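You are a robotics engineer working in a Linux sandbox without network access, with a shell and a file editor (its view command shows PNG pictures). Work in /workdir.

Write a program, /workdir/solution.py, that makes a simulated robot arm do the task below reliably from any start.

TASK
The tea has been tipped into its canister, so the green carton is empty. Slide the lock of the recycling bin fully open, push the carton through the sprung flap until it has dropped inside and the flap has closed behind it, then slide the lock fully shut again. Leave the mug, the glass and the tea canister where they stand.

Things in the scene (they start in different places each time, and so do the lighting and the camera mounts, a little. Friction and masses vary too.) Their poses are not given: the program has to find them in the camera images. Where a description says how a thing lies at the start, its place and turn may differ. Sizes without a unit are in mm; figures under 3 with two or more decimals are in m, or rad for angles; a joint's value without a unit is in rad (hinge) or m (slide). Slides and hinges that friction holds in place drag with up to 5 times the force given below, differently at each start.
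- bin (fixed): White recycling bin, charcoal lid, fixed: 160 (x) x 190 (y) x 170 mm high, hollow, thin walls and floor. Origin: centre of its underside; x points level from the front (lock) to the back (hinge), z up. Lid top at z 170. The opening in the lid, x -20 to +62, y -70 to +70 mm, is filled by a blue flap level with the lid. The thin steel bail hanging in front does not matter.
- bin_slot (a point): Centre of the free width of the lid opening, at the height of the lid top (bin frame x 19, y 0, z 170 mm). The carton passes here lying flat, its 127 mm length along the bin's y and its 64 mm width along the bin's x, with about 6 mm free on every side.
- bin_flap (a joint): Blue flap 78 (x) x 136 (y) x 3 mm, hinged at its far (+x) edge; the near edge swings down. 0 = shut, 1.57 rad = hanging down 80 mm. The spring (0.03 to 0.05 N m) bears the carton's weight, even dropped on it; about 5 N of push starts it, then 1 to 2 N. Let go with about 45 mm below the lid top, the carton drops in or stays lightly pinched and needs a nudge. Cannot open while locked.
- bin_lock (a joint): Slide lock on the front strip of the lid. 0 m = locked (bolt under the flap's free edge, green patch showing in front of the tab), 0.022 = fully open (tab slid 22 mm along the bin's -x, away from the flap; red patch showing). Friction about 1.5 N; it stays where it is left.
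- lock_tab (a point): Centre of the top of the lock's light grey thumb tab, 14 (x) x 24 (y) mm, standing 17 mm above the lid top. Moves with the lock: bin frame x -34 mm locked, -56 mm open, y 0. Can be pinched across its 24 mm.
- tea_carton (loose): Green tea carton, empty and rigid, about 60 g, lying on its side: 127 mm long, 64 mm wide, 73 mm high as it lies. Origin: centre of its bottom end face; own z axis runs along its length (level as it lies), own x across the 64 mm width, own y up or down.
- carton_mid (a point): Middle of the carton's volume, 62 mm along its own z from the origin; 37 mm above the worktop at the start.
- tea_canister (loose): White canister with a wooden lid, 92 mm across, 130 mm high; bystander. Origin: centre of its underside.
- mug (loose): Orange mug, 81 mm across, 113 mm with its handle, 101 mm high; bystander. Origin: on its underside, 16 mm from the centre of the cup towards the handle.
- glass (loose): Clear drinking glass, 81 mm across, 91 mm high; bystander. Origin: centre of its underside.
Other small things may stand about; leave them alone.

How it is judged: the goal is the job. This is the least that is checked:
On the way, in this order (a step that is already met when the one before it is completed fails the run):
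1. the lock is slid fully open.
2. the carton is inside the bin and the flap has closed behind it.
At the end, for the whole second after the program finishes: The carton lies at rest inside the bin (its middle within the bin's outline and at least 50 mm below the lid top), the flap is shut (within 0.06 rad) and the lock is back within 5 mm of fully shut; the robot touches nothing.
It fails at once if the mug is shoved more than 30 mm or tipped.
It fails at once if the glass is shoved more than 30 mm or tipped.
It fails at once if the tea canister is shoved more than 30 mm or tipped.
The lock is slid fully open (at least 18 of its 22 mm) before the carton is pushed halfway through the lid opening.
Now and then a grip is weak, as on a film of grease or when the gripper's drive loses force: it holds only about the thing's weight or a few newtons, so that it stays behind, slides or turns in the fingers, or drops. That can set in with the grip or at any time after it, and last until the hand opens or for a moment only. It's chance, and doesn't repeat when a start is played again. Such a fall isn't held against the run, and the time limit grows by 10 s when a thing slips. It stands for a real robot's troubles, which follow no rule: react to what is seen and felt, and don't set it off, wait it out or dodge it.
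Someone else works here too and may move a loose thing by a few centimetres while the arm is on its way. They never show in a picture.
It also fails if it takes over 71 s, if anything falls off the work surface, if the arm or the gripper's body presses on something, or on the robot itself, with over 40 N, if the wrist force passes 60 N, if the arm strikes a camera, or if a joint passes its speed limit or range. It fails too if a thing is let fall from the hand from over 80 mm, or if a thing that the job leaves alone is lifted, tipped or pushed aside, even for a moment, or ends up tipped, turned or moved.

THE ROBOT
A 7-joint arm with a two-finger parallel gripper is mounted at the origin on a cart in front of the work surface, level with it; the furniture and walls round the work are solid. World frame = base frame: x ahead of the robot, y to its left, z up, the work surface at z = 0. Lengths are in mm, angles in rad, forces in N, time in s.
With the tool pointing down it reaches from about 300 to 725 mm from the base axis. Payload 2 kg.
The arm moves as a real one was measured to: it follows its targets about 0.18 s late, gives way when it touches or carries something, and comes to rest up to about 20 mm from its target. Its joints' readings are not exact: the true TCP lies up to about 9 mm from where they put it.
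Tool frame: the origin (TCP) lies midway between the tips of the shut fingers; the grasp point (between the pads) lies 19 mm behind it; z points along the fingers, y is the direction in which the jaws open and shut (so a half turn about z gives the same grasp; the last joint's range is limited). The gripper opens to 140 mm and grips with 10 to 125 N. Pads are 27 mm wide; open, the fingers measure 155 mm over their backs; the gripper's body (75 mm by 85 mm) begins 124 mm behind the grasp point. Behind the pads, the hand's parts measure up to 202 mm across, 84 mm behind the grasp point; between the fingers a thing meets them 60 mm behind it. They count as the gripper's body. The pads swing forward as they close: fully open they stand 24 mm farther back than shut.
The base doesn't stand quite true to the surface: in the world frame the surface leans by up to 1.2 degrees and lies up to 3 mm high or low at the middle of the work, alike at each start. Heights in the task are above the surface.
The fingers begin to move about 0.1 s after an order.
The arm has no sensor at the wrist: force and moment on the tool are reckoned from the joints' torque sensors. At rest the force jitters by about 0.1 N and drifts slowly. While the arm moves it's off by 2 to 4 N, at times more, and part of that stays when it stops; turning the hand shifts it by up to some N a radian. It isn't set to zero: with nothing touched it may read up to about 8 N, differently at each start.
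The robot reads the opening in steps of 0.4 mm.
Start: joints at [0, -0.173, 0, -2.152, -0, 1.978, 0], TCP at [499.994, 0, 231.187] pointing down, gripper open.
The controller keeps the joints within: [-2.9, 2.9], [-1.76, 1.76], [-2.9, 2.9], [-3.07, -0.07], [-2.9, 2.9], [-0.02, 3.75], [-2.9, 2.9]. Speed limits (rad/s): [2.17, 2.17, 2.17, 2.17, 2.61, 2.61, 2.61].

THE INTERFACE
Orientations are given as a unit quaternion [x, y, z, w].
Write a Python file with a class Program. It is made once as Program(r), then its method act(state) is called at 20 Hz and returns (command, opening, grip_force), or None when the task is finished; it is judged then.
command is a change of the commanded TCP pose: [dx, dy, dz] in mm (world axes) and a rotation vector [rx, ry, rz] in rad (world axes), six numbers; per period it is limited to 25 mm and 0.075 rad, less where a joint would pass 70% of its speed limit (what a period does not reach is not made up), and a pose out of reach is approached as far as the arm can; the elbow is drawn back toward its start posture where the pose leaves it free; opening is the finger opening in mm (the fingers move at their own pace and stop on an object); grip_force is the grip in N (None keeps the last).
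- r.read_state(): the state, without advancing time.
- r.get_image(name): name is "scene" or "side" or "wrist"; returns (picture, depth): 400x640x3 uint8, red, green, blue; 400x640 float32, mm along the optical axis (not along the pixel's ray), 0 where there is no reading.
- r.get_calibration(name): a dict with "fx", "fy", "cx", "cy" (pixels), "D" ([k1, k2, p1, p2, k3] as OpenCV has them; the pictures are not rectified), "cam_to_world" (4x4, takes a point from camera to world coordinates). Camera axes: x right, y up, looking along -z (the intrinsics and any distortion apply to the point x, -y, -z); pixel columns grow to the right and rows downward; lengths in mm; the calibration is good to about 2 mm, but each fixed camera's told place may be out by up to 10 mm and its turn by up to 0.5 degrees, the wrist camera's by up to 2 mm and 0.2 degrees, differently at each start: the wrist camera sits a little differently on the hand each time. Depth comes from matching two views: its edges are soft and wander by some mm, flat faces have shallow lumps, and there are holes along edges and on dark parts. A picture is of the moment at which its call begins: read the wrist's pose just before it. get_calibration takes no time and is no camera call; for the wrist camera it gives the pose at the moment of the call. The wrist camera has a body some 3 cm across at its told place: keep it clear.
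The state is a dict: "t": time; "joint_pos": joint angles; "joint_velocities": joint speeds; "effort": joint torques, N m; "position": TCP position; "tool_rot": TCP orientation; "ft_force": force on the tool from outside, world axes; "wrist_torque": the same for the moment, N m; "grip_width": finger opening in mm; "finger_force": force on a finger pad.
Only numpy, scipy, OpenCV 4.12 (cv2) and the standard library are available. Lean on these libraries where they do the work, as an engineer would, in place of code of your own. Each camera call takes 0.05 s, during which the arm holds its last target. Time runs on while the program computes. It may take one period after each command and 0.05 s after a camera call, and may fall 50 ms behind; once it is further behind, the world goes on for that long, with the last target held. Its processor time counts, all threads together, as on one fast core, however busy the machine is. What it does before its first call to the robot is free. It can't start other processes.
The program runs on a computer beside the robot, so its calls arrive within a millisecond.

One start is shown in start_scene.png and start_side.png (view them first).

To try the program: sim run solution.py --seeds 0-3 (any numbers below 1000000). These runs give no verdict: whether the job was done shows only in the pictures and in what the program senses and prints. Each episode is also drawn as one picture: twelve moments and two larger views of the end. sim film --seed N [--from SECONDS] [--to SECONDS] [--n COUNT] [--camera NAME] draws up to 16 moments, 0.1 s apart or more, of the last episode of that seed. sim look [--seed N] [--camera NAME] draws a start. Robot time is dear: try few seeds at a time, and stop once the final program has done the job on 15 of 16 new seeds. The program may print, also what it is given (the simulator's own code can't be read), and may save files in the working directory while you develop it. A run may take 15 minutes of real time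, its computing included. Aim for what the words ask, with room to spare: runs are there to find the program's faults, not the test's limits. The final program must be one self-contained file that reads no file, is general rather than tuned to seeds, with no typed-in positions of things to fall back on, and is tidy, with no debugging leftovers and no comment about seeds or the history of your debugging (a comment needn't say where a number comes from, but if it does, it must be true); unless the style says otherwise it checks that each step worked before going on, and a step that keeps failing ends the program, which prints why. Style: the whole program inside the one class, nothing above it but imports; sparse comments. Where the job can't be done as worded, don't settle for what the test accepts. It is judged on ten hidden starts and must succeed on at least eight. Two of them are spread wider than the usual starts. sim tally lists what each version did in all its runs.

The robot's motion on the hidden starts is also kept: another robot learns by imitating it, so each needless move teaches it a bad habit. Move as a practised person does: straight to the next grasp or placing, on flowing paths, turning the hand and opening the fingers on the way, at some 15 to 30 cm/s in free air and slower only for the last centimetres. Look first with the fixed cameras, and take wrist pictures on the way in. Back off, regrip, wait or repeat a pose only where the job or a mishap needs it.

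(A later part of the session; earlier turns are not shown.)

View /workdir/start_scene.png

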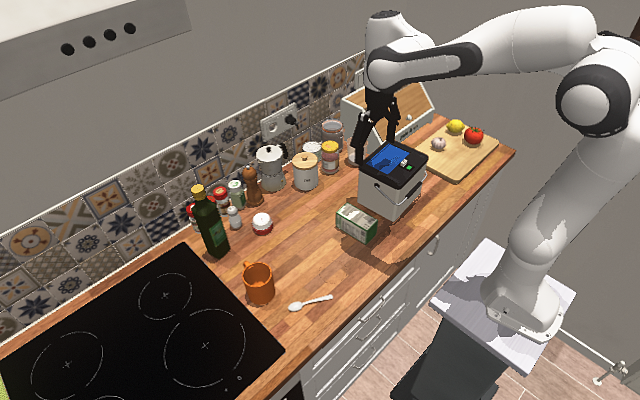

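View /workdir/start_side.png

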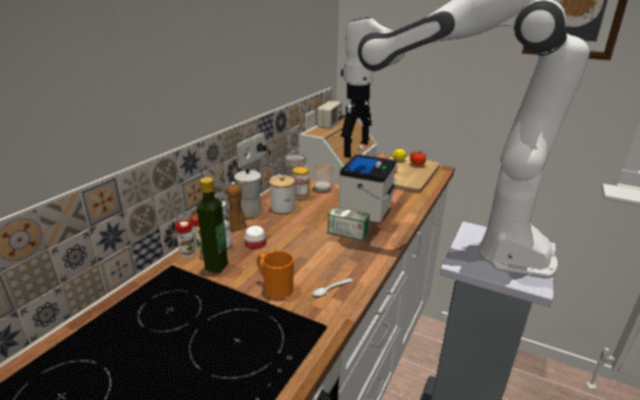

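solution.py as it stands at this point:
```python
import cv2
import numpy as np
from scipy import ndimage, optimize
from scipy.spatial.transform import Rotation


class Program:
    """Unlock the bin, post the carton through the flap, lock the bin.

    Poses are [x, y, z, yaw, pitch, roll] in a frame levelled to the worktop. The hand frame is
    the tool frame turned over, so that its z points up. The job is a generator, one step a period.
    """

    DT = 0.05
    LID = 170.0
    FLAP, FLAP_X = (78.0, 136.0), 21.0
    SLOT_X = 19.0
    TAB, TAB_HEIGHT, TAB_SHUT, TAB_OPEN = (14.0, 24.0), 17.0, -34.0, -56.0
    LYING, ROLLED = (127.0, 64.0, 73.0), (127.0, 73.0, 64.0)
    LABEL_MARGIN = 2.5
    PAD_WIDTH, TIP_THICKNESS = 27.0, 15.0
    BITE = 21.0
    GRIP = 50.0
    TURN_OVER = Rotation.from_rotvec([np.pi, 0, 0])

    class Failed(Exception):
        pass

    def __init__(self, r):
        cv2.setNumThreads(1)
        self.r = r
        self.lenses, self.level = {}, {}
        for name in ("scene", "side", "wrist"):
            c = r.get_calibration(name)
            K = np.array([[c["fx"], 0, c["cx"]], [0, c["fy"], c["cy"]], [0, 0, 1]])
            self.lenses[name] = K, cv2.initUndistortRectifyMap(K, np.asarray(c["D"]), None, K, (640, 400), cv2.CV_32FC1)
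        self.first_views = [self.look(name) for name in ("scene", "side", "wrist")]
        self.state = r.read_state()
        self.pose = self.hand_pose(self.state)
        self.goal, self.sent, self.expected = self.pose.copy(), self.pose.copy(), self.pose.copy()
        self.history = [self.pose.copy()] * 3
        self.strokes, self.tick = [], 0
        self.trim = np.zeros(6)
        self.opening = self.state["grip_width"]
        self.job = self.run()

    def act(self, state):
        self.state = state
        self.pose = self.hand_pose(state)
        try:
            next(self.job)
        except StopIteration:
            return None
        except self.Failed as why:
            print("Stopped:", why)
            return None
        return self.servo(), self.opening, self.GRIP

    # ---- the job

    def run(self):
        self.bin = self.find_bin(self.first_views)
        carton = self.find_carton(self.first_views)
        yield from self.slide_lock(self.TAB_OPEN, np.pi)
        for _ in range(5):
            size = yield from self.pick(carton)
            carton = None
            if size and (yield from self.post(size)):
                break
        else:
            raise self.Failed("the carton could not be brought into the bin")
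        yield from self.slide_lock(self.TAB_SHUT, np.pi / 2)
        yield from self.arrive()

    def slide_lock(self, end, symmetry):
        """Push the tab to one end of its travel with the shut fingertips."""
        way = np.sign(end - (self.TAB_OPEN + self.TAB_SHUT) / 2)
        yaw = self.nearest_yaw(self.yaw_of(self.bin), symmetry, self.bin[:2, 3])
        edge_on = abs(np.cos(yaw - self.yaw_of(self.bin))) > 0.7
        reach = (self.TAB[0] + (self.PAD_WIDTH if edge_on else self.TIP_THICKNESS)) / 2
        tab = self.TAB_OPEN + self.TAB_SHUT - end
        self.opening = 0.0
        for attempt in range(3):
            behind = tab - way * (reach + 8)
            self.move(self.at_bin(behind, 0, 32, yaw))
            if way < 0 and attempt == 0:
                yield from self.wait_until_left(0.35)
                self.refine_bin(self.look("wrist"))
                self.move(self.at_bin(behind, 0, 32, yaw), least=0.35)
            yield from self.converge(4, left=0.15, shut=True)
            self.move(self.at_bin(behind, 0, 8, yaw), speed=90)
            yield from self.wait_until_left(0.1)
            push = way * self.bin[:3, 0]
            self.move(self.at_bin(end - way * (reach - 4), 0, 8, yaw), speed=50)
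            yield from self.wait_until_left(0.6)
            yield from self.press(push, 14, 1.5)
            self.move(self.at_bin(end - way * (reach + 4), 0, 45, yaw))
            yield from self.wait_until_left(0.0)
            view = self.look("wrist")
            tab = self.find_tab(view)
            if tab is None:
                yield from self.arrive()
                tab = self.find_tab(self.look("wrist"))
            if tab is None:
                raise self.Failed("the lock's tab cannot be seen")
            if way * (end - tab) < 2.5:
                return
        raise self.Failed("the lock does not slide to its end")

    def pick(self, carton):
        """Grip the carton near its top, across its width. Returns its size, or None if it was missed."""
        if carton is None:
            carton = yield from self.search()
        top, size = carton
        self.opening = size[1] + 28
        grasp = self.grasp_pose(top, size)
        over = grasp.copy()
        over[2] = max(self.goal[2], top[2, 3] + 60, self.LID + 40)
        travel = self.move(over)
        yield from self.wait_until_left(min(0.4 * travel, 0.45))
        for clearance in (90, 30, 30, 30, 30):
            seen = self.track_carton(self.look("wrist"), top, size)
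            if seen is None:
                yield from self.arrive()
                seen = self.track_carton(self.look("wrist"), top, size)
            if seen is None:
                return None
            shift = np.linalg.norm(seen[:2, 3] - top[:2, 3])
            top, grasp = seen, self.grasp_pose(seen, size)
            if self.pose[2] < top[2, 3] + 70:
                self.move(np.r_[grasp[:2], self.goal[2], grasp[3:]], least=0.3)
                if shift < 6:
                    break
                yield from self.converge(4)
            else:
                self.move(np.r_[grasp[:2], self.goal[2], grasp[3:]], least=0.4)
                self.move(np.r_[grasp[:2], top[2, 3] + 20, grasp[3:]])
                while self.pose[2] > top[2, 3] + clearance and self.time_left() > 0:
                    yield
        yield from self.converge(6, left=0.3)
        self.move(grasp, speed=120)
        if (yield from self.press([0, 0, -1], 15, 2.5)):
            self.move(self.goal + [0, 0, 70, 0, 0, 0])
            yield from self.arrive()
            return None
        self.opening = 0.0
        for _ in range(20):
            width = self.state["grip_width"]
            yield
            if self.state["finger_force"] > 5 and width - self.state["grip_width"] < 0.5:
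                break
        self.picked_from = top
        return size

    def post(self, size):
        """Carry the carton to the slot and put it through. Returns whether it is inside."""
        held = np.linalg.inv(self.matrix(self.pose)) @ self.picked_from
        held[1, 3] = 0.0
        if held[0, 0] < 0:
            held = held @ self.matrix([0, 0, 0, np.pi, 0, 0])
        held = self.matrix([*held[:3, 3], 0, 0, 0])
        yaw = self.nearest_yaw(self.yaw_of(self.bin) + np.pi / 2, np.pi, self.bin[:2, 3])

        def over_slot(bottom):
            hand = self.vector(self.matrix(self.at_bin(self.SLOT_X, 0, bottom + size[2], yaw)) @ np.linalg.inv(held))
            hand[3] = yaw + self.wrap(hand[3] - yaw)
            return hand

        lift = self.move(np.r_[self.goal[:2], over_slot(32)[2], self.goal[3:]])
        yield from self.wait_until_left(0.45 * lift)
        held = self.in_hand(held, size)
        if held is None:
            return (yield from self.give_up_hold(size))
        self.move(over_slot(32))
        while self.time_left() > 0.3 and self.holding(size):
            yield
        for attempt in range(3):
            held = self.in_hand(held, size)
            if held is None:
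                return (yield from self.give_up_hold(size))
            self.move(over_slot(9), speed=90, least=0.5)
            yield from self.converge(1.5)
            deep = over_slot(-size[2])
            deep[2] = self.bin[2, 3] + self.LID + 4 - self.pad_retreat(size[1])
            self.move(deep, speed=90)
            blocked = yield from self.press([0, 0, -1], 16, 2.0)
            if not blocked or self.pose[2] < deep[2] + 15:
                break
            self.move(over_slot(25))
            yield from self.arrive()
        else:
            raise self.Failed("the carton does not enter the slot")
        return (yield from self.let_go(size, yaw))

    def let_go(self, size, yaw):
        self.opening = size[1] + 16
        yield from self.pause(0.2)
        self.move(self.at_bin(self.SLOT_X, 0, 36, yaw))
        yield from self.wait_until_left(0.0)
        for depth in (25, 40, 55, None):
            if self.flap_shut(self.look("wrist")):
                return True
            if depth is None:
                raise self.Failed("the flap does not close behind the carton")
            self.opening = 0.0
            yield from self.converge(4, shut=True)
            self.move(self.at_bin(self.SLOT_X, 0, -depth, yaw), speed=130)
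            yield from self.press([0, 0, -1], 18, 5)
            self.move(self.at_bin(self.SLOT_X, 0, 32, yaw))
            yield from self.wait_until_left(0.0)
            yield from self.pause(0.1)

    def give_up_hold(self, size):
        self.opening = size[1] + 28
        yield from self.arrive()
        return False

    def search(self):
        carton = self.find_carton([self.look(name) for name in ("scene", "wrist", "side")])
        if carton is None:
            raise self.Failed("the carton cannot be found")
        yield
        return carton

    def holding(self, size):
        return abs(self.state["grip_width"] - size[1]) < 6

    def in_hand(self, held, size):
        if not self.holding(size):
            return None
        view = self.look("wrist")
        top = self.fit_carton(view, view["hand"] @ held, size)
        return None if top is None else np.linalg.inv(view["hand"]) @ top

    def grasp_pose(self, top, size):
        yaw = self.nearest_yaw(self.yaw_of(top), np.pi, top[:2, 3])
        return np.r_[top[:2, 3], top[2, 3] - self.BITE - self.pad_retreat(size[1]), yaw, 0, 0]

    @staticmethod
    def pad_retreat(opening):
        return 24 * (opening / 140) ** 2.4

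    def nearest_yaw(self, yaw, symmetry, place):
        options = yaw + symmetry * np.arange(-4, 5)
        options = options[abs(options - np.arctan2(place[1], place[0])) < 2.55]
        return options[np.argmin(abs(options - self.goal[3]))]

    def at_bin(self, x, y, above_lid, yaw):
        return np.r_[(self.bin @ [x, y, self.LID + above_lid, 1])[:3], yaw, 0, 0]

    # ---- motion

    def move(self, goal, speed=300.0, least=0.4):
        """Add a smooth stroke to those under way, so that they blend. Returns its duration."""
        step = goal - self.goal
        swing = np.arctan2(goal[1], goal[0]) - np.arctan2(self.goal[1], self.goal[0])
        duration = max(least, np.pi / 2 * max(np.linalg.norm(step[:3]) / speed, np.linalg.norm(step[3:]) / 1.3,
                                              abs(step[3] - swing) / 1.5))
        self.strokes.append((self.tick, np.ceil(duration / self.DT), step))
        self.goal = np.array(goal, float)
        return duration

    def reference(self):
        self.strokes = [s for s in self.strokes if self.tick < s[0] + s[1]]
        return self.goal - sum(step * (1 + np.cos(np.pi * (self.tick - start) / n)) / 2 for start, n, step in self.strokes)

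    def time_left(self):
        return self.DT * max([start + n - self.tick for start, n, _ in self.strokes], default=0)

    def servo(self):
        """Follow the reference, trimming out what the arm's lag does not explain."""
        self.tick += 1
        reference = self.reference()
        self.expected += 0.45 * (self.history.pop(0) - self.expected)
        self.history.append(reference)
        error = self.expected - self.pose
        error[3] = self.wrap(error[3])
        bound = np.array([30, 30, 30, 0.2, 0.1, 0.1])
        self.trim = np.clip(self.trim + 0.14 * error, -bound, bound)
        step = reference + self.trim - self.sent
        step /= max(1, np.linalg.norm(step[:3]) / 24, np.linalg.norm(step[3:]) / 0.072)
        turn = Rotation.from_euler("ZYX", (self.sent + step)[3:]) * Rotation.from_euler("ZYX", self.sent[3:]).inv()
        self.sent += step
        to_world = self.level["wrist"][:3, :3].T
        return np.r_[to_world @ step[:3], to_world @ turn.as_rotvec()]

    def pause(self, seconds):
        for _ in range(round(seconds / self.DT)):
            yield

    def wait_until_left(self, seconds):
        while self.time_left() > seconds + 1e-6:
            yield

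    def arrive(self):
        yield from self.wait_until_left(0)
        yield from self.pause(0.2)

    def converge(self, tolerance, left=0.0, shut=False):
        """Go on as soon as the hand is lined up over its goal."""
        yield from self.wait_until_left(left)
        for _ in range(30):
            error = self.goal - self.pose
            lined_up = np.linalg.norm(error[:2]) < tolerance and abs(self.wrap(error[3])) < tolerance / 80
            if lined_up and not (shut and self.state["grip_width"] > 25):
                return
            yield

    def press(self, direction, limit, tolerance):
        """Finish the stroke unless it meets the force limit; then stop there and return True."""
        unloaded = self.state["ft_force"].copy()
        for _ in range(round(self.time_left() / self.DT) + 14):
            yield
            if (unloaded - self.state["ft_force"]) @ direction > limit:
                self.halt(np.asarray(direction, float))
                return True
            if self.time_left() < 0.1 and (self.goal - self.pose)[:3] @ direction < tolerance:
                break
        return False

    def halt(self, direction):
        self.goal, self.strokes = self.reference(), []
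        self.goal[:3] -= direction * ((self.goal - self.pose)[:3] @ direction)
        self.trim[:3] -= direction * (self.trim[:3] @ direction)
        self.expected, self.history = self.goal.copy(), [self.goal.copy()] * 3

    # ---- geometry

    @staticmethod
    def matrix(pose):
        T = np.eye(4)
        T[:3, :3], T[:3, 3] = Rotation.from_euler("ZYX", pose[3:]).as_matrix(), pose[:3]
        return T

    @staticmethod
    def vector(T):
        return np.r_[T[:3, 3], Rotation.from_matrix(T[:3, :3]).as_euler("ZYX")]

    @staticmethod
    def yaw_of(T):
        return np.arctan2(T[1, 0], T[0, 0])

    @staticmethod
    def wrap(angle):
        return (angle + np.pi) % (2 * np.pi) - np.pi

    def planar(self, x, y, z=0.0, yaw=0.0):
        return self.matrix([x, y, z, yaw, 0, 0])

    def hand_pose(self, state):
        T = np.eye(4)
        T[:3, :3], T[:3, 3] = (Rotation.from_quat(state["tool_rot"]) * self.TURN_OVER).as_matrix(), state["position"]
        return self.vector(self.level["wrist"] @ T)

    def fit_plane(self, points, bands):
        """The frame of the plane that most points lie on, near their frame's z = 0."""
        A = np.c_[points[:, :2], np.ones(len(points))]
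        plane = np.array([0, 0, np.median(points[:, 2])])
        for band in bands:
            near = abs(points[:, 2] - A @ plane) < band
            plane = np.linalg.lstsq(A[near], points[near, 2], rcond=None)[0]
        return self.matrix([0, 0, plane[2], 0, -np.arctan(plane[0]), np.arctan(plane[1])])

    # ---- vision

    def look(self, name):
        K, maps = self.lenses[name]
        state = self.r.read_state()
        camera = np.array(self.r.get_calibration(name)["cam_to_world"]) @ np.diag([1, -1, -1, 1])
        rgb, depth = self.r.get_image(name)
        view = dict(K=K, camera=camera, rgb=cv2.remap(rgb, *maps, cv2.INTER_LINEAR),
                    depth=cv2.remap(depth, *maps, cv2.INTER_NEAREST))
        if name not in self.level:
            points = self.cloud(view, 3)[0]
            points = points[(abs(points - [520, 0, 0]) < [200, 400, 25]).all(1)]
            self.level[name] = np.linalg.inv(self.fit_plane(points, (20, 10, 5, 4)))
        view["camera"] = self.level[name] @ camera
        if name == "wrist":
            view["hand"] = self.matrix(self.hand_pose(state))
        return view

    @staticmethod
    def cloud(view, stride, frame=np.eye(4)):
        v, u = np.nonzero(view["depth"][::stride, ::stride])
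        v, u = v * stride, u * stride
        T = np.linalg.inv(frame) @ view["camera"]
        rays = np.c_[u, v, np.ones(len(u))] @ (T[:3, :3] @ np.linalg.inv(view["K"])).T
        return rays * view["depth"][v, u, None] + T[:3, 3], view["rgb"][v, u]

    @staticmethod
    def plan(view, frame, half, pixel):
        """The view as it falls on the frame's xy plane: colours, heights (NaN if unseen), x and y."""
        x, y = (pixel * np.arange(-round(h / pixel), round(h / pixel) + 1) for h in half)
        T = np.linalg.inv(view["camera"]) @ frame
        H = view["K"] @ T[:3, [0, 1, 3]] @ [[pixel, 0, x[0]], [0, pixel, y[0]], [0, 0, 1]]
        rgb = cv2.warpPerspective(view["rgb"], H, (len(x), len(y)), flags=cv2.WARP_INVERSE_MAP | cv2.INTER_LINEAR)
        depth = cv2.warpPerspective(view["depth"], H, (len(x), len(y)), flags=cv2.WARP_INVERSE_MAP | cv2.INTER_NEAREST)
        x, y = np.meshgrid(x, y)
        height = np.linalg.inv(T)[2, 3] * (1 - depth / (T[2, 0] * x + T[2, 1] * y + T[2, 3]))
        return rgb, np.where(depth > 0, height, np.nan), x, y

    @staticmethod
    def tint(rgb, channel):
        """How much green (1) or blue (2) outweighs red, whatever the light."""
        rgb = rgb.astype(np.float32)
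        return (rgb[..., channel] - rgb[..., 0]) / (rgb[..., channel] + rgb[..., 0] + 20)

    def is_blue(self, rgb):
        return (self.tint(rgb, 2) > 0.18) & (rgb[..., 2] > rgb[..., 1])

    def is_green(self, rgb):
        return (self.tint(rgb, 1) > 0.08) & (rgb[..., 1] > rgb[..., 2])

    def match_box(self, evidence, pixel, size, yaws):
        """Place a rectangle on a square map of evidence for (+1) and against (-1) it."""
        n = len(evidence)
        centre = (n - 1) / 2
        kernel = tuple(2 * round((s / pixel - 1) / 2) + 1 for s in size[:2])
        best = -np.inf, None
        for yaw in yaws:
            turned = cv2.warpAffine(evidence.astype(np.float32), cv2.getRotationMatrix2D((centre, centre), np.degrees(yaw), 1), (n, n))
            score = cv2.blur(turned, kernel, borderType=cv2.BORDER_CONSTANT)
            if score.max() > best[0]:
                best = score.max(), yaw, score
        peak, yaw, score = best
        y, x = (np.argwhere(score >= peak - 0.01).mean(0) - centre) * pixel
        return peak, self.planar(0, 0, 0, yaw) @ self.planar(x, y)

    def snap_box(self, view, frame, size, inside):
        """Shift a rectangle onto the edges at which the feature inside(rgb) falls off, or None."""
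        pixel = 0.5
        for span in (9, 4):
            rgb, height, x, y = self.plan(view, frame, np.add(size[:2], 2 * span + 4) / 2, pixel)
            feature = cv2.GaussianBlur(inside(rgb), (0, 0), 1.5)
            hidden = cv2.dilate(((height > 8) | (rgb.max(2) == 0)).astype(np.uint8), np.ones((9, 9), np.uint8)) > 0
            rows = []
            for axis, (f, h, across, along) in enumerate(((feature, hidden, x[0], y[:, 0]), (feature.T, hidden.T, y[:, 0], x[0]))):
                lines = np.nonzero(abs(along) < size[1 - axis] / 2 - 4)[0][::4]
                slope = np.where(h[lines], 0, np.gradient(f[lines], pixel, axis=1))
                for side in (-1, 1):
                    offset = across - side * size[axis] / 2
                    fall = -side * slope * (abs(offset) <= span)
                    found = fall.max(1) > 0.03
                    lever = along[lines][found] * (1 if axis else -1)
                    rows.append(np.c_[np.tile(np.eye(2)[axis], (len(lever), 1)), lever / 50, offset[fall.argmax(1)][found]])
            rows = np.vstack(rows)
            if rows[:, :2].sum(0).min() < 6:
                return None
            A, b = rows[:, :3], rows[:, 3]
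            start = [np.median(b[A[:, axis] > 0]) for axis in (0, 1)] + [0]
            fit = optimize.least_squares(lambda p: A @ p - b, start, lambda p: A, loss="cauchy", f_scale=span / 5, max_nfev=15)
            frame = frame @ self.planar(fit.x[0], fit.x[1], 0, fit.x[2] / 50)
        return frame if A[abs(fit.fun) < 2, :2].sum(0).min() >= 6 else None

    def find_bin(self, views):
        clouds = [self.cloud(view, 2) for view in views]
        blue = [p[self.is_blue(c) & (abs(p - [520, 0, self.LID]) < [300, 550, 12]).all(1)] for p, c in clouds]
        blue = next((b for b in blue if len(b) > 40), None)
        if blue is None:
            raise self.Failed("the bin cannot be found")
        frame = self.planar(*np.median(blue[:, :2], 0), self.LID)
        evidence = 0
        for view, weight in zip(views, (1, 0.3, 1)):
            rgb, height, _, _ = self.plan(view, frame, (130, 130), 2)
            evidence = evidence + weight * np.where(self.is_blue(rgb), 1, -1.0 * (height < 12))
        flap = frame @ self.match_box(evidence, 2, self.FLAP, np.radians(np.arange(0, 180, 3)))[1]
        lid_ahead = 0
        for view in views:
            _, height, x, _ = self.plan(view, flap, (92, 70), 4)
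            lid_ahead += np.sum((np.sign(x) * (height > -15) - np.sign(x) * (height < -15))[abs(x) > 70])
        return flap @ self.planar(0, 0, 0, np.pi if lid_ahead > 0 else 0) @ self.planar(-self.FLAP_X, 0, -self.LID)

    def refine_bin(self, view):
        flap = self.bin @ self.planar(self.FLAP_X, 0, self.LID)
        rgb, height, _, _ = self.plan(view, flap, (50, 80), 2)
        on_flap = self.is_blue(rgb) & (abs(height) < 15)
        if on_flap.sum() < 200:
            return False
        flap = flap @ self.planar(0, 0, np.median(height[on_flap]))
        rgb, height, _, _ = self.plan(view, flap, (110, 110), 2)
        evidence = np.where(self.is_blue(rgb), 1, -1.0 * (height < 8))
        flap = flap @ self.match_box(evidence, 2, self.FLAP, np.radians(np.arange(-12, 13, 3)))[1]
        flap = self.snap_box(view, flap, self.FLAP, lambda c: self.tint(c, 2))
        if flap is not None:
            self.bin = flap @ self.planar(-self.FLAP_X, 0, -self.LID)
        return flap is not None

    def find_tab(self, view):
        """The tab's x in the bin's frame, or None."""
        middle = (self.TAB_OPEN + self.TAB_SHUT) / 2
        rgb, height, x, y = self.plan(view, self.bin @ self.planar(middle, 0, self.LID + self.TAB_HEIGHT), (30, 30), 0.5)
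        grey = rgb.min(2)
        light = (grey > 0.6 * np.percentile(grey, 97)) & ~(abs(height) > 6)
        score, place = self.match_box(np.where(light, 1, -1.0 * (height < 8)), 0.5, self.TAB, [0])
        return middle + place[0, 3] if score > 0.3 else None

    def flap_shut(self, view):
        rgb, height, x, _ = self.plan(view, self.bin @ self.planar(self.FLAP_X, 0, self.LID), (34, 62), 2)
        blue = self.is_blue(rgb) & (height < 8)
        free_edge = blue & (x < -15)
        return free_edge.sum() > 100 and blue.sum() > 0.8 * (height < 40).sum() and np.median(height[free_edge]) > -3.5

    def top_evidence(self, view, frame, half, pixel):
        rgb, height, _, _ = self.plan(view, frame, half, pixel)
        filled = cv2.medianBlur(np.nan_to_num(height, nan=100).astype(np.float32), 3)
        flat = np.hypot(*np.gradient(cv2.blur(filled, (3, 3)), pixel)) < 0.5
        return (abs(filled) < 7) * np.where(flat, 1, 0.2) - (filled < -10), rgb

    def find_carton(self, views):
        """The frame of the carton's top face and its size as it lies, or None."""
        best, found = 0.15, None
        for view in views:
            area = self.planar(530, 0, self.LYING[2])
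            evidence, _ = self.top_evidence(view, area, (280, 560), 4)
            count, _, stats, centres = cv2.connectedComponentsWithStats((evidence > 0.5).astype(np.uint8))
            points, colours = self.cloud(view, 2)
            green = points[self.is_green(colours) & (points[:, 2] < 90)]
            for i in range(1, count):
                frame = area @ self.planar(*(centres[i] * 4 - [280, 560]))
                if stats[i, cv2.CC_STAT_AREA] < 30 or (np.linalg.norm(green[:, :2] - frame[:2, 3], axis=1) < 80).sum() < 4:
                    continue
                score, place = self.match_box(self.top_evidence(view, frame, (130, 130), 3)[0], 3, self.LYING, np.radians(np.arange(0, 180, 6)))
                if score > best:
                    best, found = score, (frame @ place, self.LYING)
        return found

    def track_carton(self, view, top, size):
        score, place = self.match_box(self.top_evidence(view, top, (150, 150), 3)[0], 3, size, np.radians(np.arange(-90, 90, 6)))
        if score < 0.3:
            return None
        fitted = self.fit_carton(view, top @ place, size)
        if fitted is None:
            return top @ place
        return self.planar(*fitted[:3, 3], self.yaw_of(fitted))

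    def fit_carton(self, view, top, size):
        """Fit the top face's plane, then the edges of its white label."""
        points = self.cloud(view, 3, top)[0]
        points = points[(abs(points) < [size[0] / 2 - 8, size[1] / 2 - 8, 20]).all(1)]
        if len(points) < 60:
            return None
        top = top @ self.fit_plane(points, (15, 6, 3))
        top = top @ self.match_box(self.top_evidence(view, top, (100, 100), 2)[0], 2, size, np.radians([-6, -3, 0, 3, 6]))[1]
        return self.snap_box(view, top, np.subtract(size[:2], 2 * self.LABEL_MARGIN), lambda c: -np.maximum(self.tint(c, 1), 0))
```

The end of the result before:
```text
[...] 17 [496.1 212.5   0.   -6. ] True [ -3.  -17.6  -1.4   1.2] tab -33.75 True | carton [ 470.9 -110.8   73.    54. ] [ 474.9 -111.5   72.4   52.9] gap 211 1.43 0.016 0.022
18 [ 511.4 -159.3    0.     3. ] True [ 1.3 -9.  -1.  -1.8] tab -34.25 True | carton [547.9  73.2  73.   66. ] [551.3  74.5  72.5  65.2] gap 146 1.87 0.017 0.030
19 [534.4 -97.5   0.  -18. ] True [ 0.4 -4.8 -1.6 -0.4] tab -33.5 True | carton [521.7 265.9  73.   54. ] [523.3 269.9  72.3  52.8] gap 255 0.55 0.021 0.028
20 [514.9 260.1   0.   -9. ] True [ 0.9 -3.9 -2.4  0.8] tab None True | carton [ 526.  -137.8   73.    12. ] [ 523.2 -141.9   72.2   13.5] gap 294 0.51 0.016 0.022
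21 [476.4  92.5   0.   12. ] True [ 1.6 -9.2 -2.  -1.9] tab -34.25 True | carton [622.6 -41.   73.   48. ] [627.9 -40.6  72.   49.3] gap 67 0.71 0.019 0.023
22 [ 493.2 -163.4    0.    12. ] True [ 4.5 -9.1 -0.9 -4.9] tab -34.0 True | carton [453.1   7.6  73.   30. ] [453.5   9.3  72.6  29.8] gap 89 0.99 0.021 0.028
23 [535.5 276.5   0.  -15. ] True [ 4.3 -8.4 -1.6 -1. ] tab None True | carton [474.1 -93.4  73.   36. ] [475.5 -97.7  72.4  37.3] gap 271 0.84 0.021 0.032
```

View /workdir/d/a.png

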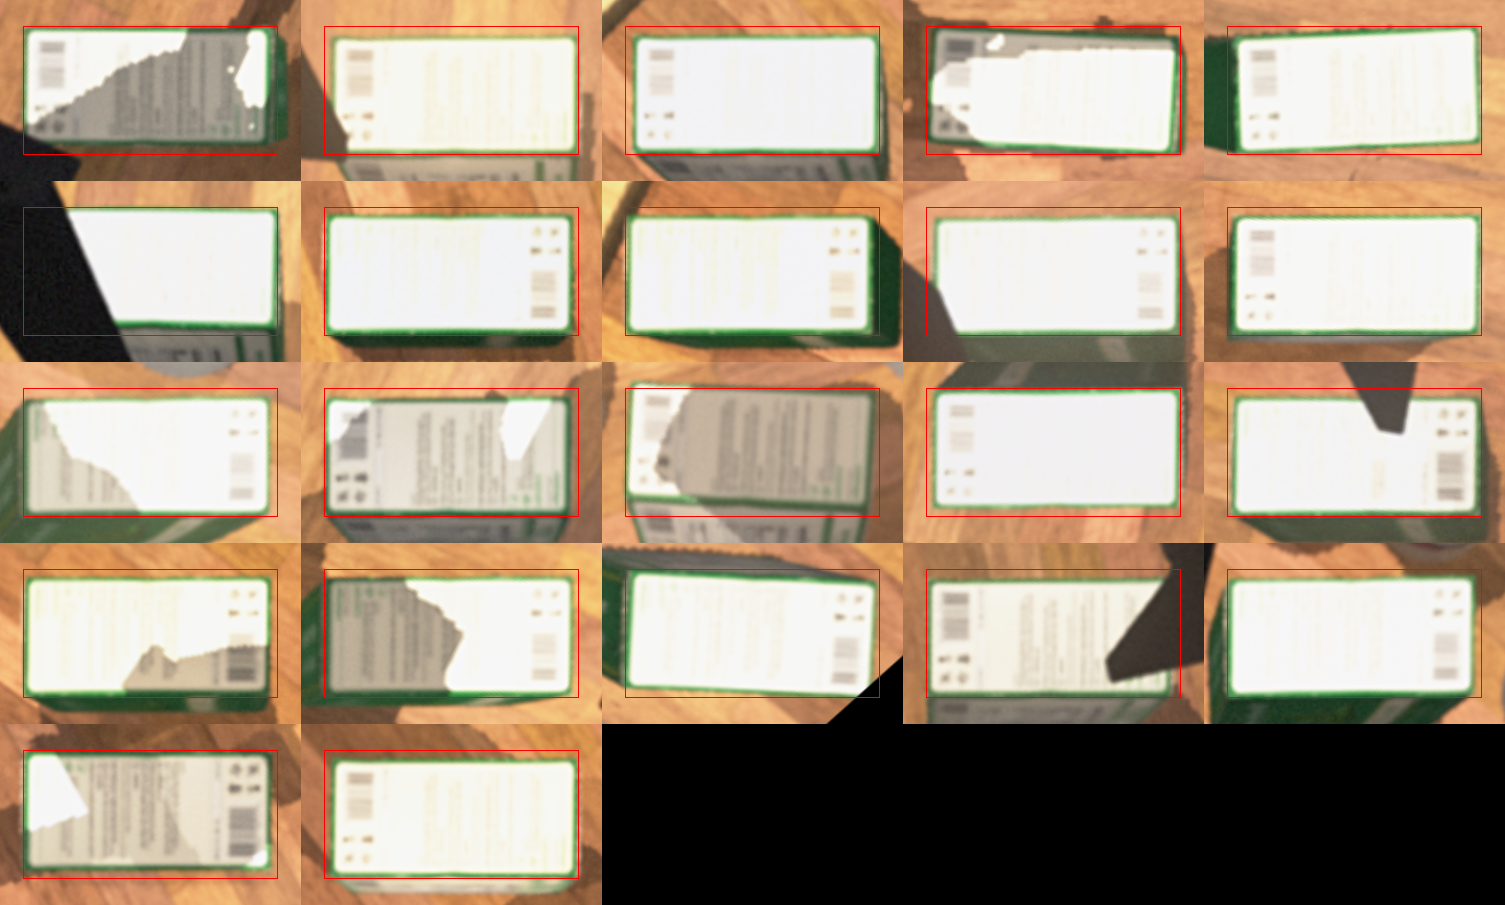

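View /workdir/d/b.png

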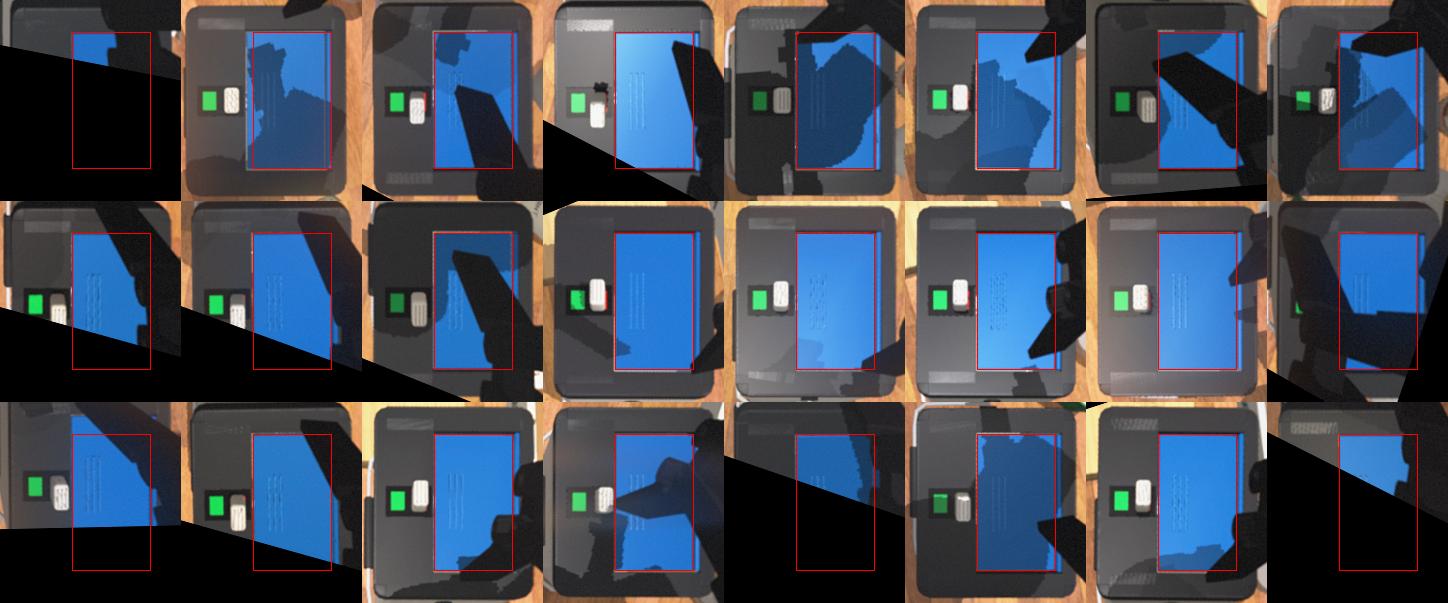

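```bash
cd /workdir; python3 - <<'E'
s=open('solution.py').read()
s=s.replace("FLAP, FLAP_X = (78.0, 136.0), 21.0","FLAP, FLAP_X = (84.0, 136.0), 24.0  # all that is blue, hinge included")
s=s.replace("LABEL_MARGIN = 2.5","LABEL_BORDERS = (10.0, 8.0)")
s=s.replace("np.subtract(size[:2], 2 * self.LABEL_MARGIN)","np.subtract(size[:2], self.LABEL_BORDERS)")
s=s.replace("def snap_box(self, view, frame, size, inside):","def snap_box(self, view, frame, size, inside, x_sides=(-1, 1)):")
s=s.replace("for side in (-1, 1):\n","for side in (-1, 1) if axis else x_sides:\n")
s=s.replace("lambda c: self.tint(c, 2))","lambda c: self.tint(c, 2), x_sides=(-1,))")
s=s.replace('self.first_views = [self.look(name) for name in ("scene", "side", "wrist")]','self.first_views = [self.look(name) for name in ("scene", "wrist")]')
s=s.replace("for view, weight in zip(views, (1, 0.3, 1)):","for view in views:").replace("evidence + weight * np.where","evidence + np.where")
s=s.replace("self.plan(view, self.bin @ self.planar(self.FLAP_X, 0, self.LID), (34, 62), 2)","self.plan(view, self.bin @ self.planar(self.SLOT_X, 0, self.LID), (32, 62), 2)")
open('solution.py','w').write(s)
E
sed -i 's/V\[2\]/V[1]/g' off.py; OMP_NUM_THREADS=1 python3 -m cProfile -s tottime off.py | head -50
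cat > devtail.py <<'E'

import pickle, glob, time
_Base = Program
class Program(_Base):
    def __init__(s, r):
        s.log=[]; s.views=[]; s.k=len(glob.glob('/workdir/d/r*.pkl'))
        np.set_printoptions(precision=1,suppress=True,linewidth=200)
        super().__init__(r)
    def look(s,name):
        v=super().look(name); v['t']=s.r.read_state()['t']; s.views.append(dict(v)); return v
    def act(s,st):
        c=super().act(st)
        s.log.append(dict(st=st,pose=s.pose.copy(),ref=s.history[-1].copy(),exp=s.expected.copy(),sent=s.sent.copy(),goal=s.goal.copy(),tick=s.tick))
        if c is None:
            print('log',s.k,'end t %.1f'%st['t'])
            pickle.dump(dict(log=s.log,views=s.views,bin=s.bin,level=s.level),open('/workdir/d/r%d.pkl'%s.k,'wb'))
        return c
def _f(s,o):
    if isinstance(o,tuple): return [_f(s,x) for x in o]
    if isinstance(o,np.ndarray) and o.shape==(4,4): v=s.vector(o); return np.r_[v[:3],np.degrees(v[3:])]
    return o
def _wrap(n):
    def w(s,*a,**k):
        o=getattr(_Base,n)(s,*a,**k); print('%.2f'%s.state['t'],n,_f(s,o),_f(s,s.bin) if n=='refine_bin' else ''); return o
    setattr(Program,n,w)
def _wrapg(n):
    def w(s,*a,**k):
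        t=s.state['t']; o=yield from getattr(_Base,n)(s,*a,**k); e=s.pose-s.goal
        print('%.2f-%.2f'%(t,s.state['t']),n,o if n!='search' else '','err',e[:3],np.degrees(e[3:]),'w %.1f'%s.state['grip_width']); return o
    setattr(Program,n,w)
for n in 'find_bin find_carton refine_bin find_tab track_carton in_hand flap_shut'.split(): _wrap(n)
for n in 'press converge'.split(): _wrapg(n)
E
cat > go.sh <<'E'
cat solution.py devtail.py > dev.py; sim run dev.py --seeds $1
E
sh go.sh 1
```

```text
0 [542.5 295.5   0.    0. ] True [12.5 -8.1 -1.5  0. ] tab None True | carton [532.6 -61.8  73.  156. ] [533.8 -63.2  72.3 154.6] gap 254 0.18 0.030 0.035
1 [474.3 -12.6   0.   18. ] True [ 0.4 -7.5 -1.  -0.4] tab -34.25 True | carton [498.7 188.2  73.  174. ] [495.1 192.   72.6 174.8] gap 96 0.24 0.022 0.028
2 [511.7 132.5   0.  -15. ] True [ 3.6 -7.4 -2.1 -1.9] tab -35.07142857142857 True | carton [ 477.9 -189.6   73.    42. ] [ 479.7 -191.5   72.2   44.5] gap 217 0.19 0.026 0.031
3 [485.9 201.2   0.  -15. ] True [ 10.9 -22.   -1.5  -1.5] tab -34.25 True | carton [ 466.7 -109.5   73.    90. ] [ 466.  -109.5   72.3   92. ] gap 190 1.47 0.029 0.028
4 [529.1 -20.7   0.    3. ] True [  1.5 -11.5  -2.1   0.1] tab -36.5 True | carton [470.4 179.5  73.   78. ] [470.7 180.4  72.2  76.1] gap 120 0.82 0.029 0.042
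5 [479.5 -48.    0.   15. ] True [ -1.4 -12.3  -1.8  -0.9] tab -35.25 True | carton [548.3 216.3  73.  174. ] [542.6 218.9  72.6 171.1] gap 166 0.64 0.031 0.050
6 [530.8 157.6   0.   15. ] True [-2.5 -3.2 -0.9  0.3] tab -35.0 True | carton [445.7 -99.7  73.   18. ] [ 446.3 -101.2   72.7   18.1] gap 145 0.53 0.022 0.028
7 [534.3 -31.1   0.  -12. ] True [  0.2 -10.7  -1.5   0.7] tab -34.5 True | carton [552.6 184.8  73.   30. ] None gap 131 0.98 0.030 0.007
8 [524.6 219.9   0.   -6. ] True [-2.4 -7.  -1.8  1.3] tab -34.333333333333336 True | carton [ 435.8 -192.8   73.    66. ] [ 432.7 -199.6   72.3   63.4] gap 316 1.18 0.031 0.038
9 [496.1 219.9   0.   -9. ] True [  7.2 -16.2  -1.7  -0.4] tab -34.333333333333336 True | carton [578.1 -55.9  73.  108. ] [579.5 -51.5  72.3 112. ] gap 153 0.83 0.091 0.043
10 [520.2 173.    0.   -9. ] True [  6.3 -15.5  -1.8  -1.9] tab -35.0 True | carton [ 586.8 -113.2   73.   114. ] None gap 162 2.26 0.028 0.013
11 [ 473.5 -169.4    0.    12. ] True [ 3.4 -1.6 -1.  -0.5] tab -35.25 True | carton [502.9  37.7  73.   78. ] [504.1  39.3  72.5  76.4] gap 104 1.14 0.021 0.026
12 [ 454.9 -142.9    0.    -9. ] True [ 4.5 -4.3 -1.4 -1. ] tab -34.75 True | carton [618.3  63.5  73.   66. ] [621.5  62.8  72.4  65.7] gap 146 2.05 0.028 0.046
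13 [ 496.2 -152.8    0.    15. ] True [ 1.8 -2.6 -2.1  0.7] tab -34.5625 True | carton [507.5  69.2  73.  150. ] [510.6  70.7  72.1 151.8] gap 119 0.07 0.015 0.020
14 [460.  -78.8   0.   15. ] True [ 1.9 -9.1 -1.8 -1. ] tab -35.25 True | carton [651.5  37.9  73.  108. ] [651.5  37.9  73.  108. ] gap 134 0.07 0.021 0.019
15 [602.8 161.4   0.  -18. ] True [ 9.9 -6.5 -1.4 -1.4] tab None True | carton [ 462.7 -195.4   73.   162. ] [ 463.1 -198.2   72.4  165.1] gap 285 0.09 0.024 0.030
16 [510.8 216.7   0.   12. ] False [0. 0. 0. 0.] tab -33.125 True | carton [ 531.7 -134.3   73.    78. ] [ 533.9 -132.4   72.6   79.3] gap 253 0.10 0.013 0.032
17 [495.1 212.6   0.   -6. ] True [ -1.3 -17.9  -1.4   0.4] tab -34.5 True | carton [ 470.9 -110.8   73.    54. ] [ 472.5 -111.9   72.3   53. ] gap 211 0.11 0.023 0.027
18 [ 509.  -160.4    0.     3. ] True [ 3.9 -7.9 -1.  -1.7] tab -34.833333333333336 True | carton [547.9  73.2  73.   66. ] [548.8  72.9  72.5  65.3] gap 146 0.12 0.021 0.023
19 [532.  -99.5   0.  -18. ] True [ 2.8 -2.7 -1.6 -0.3] tab -33.5 True | carton [521.7 265.9  73.   54. ] [522.  268.8  72.3  55.5] gap 255 0.13 0.022 0.038
20 [510.  260.8   0.   -9. ] True [ 6.  -4.7 -2.4  0.8] tab None True | carton [ 526.  -137.8   73.    12. ] [ 520.3 -140.5   72.2   13.9] gap 293 0.12 0.023 0.025
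21 [475.6  88.8   0.   12. ] True [ 2.5 -5.4 -1.9 -1.9] tab -34.5 True | carton [622.6 -41.   73.   48. ] [625.2 -41.3  71.9  49.2] gap 66 0.09 0.021 0.026
22 [ 491.8 -168.5    0.    15. ] True [ 6.2 -4.1 -0.9 -7.7] tab -34.25 True | carton [453.1   7.6  73.   30. ] [452.7   6.8  72.6  29.7] gap 89 0.09 0.021 0.028
23 [530.7 277.8   0.  -15. ] True [ 9.1 -9.7 -1.6 -0.9] tab None True | carton [474.1 -93.4  73.   36. ] [475.5 -95.4  72.4  37.3] gap 271 1.20 0.025 0.028
         886716 function calls (867761 primitive calls) in 17.656 seconds

   Ordered by: internal time

   ncalls  tottime  percall  cumtime  percall filename:lineno(function)
      166    7.264    0.044    9.776    0.059 solution.py:382(cloud)
       72    1.671    0.023    1.671    0.023 {initUndistortRectifyMap}
      691    1.642    0.002    2.052    0.003 _index_tricks_impl.py:344(__getitem__)
       96    1.603    0.017    1.603    0.017 {remap}
      512    0.448    0.001    0.448    0.001 {method 'nonzero' of 'numpy.ndarray' objects}
     8227    0.412    0.000    0.413    0.000 {built-in method numpy.array}
     3950    0.362    0.000    0.362    0.000 {warpAffine}
    10812    0.338    0.000    0.338    0.000 {method 'reduce' of 'numpy.ufunc' objects}
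      940    0.303    0.000    0.303    0.000 {warpPerspective}
      470    0.198    0.000    0.671    0.001 solution.py:390(plan)
     4092    0.185    0.000    0.185    0.000 {blur}
       24    0.182    0.008    0.182    0.008 {built-in method _pickle.load}
    91/88    0.148    0.002    0.161    0.002 {built-in method _imp.create_dynamic}
      505    0.116    0.000    0.116    0.000 {built-in method marshal.loads}
        2    0.113    0.057    0.113    0.057 {imwrite}
     3950    0.111    0.000    0.111    0.000 {getRotationMatrix2D}
       24    0.078    0.003    5.011    0.209 solution.py:455(find_bin)
     1001    0.075    0.000    0.075    0.000 {method 'read' of '_io.BufferedReader' objects}
     1124    0.075    0.000    0.099    0.000 solution.py:329(matrix)
     7765    0.062    0.000    0.062    0.000 {method 'astype' of 'numpy.ndarray' objects}
       46    0.061    0.001    0.831    0.018 solution.py:429(snap_box)
seed 1: ran (17.47 s, 0.32 s of it while the program computed)
  peaks (forces smoothed over 0.04 s; joint_speed as a share of its limit): {'wrist_N': 21.24, 'joint_speed': 0.47}
  printed:
    0.23 find_bin [474.  -13.4   0.   18.    0.    0. ] 
    0.23 find_carton [array([499. , 188.4,  73. , 174. ,   0. ,   0. ]), [127.0, 64.0, 73.0]] 
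    0.47 refine_bin True [474.7 -19.9  -1.   17.6   0.    0. ]
    0.47-1.07 converge None err [ 2.2 -0.9 -5.6] [-1.4  1.2  1. ] w 5.0
    1.92-3.22 press False err [ 2.4  3.2 -0.8] [-0.6 -1.  -0.1] w 0.0
    3.62 find_tab -56.0 
    4.42 track_carton None 
    5.12 track_carton [495.9 193.7  76.5 174.6   0.    0. ] 
    5.72 track_carton [495.4 195.6  76.7 174.8   0.    0. ] 
    5.92 track_carton [495.5 197.3  77.1 174.6   0.    0. ] 
    5.92-5.92 converge None err [-2.5 -4.  -0.5] [-0.   0.6 -0.3] w 92.0
    5.92-6.82 press False err [-1.1 -0.8  0.7] [-0.1 -0.1 -0. ] w 92.0
    7.72 in_hand [ 0.3 -1.5 28.7 -1.2 -0.9  0.4] 
    8.92 in_hand [ 0.5 -1.5 28.7 -1.2 -0.9  0.6] 
    8.92-10.97 converge None err [ 4.  -0.1 -0.7] [-0.  -0.2  0.5] w 62.3
    10.97-11.97 press False err [-6.  -2.2 -2.2] [-0.1  0.2 -1.2] w 62.3
    12.57 flap_shut True 
    12.57-13.37 converge None err [-3.2  0.   6.6] [-1.8  0.5 -0.1] w 0.0
    14.22-15.52 press False err [-3.1 -1.5 -4.3] [ 0.   0.1 -1. ] w -0.0
    15.92 find_tab -35.5 
    log 0 end t 16.2
seed 1 drawn, picture: /workdir/pics/film_26_1.png
1 run
```

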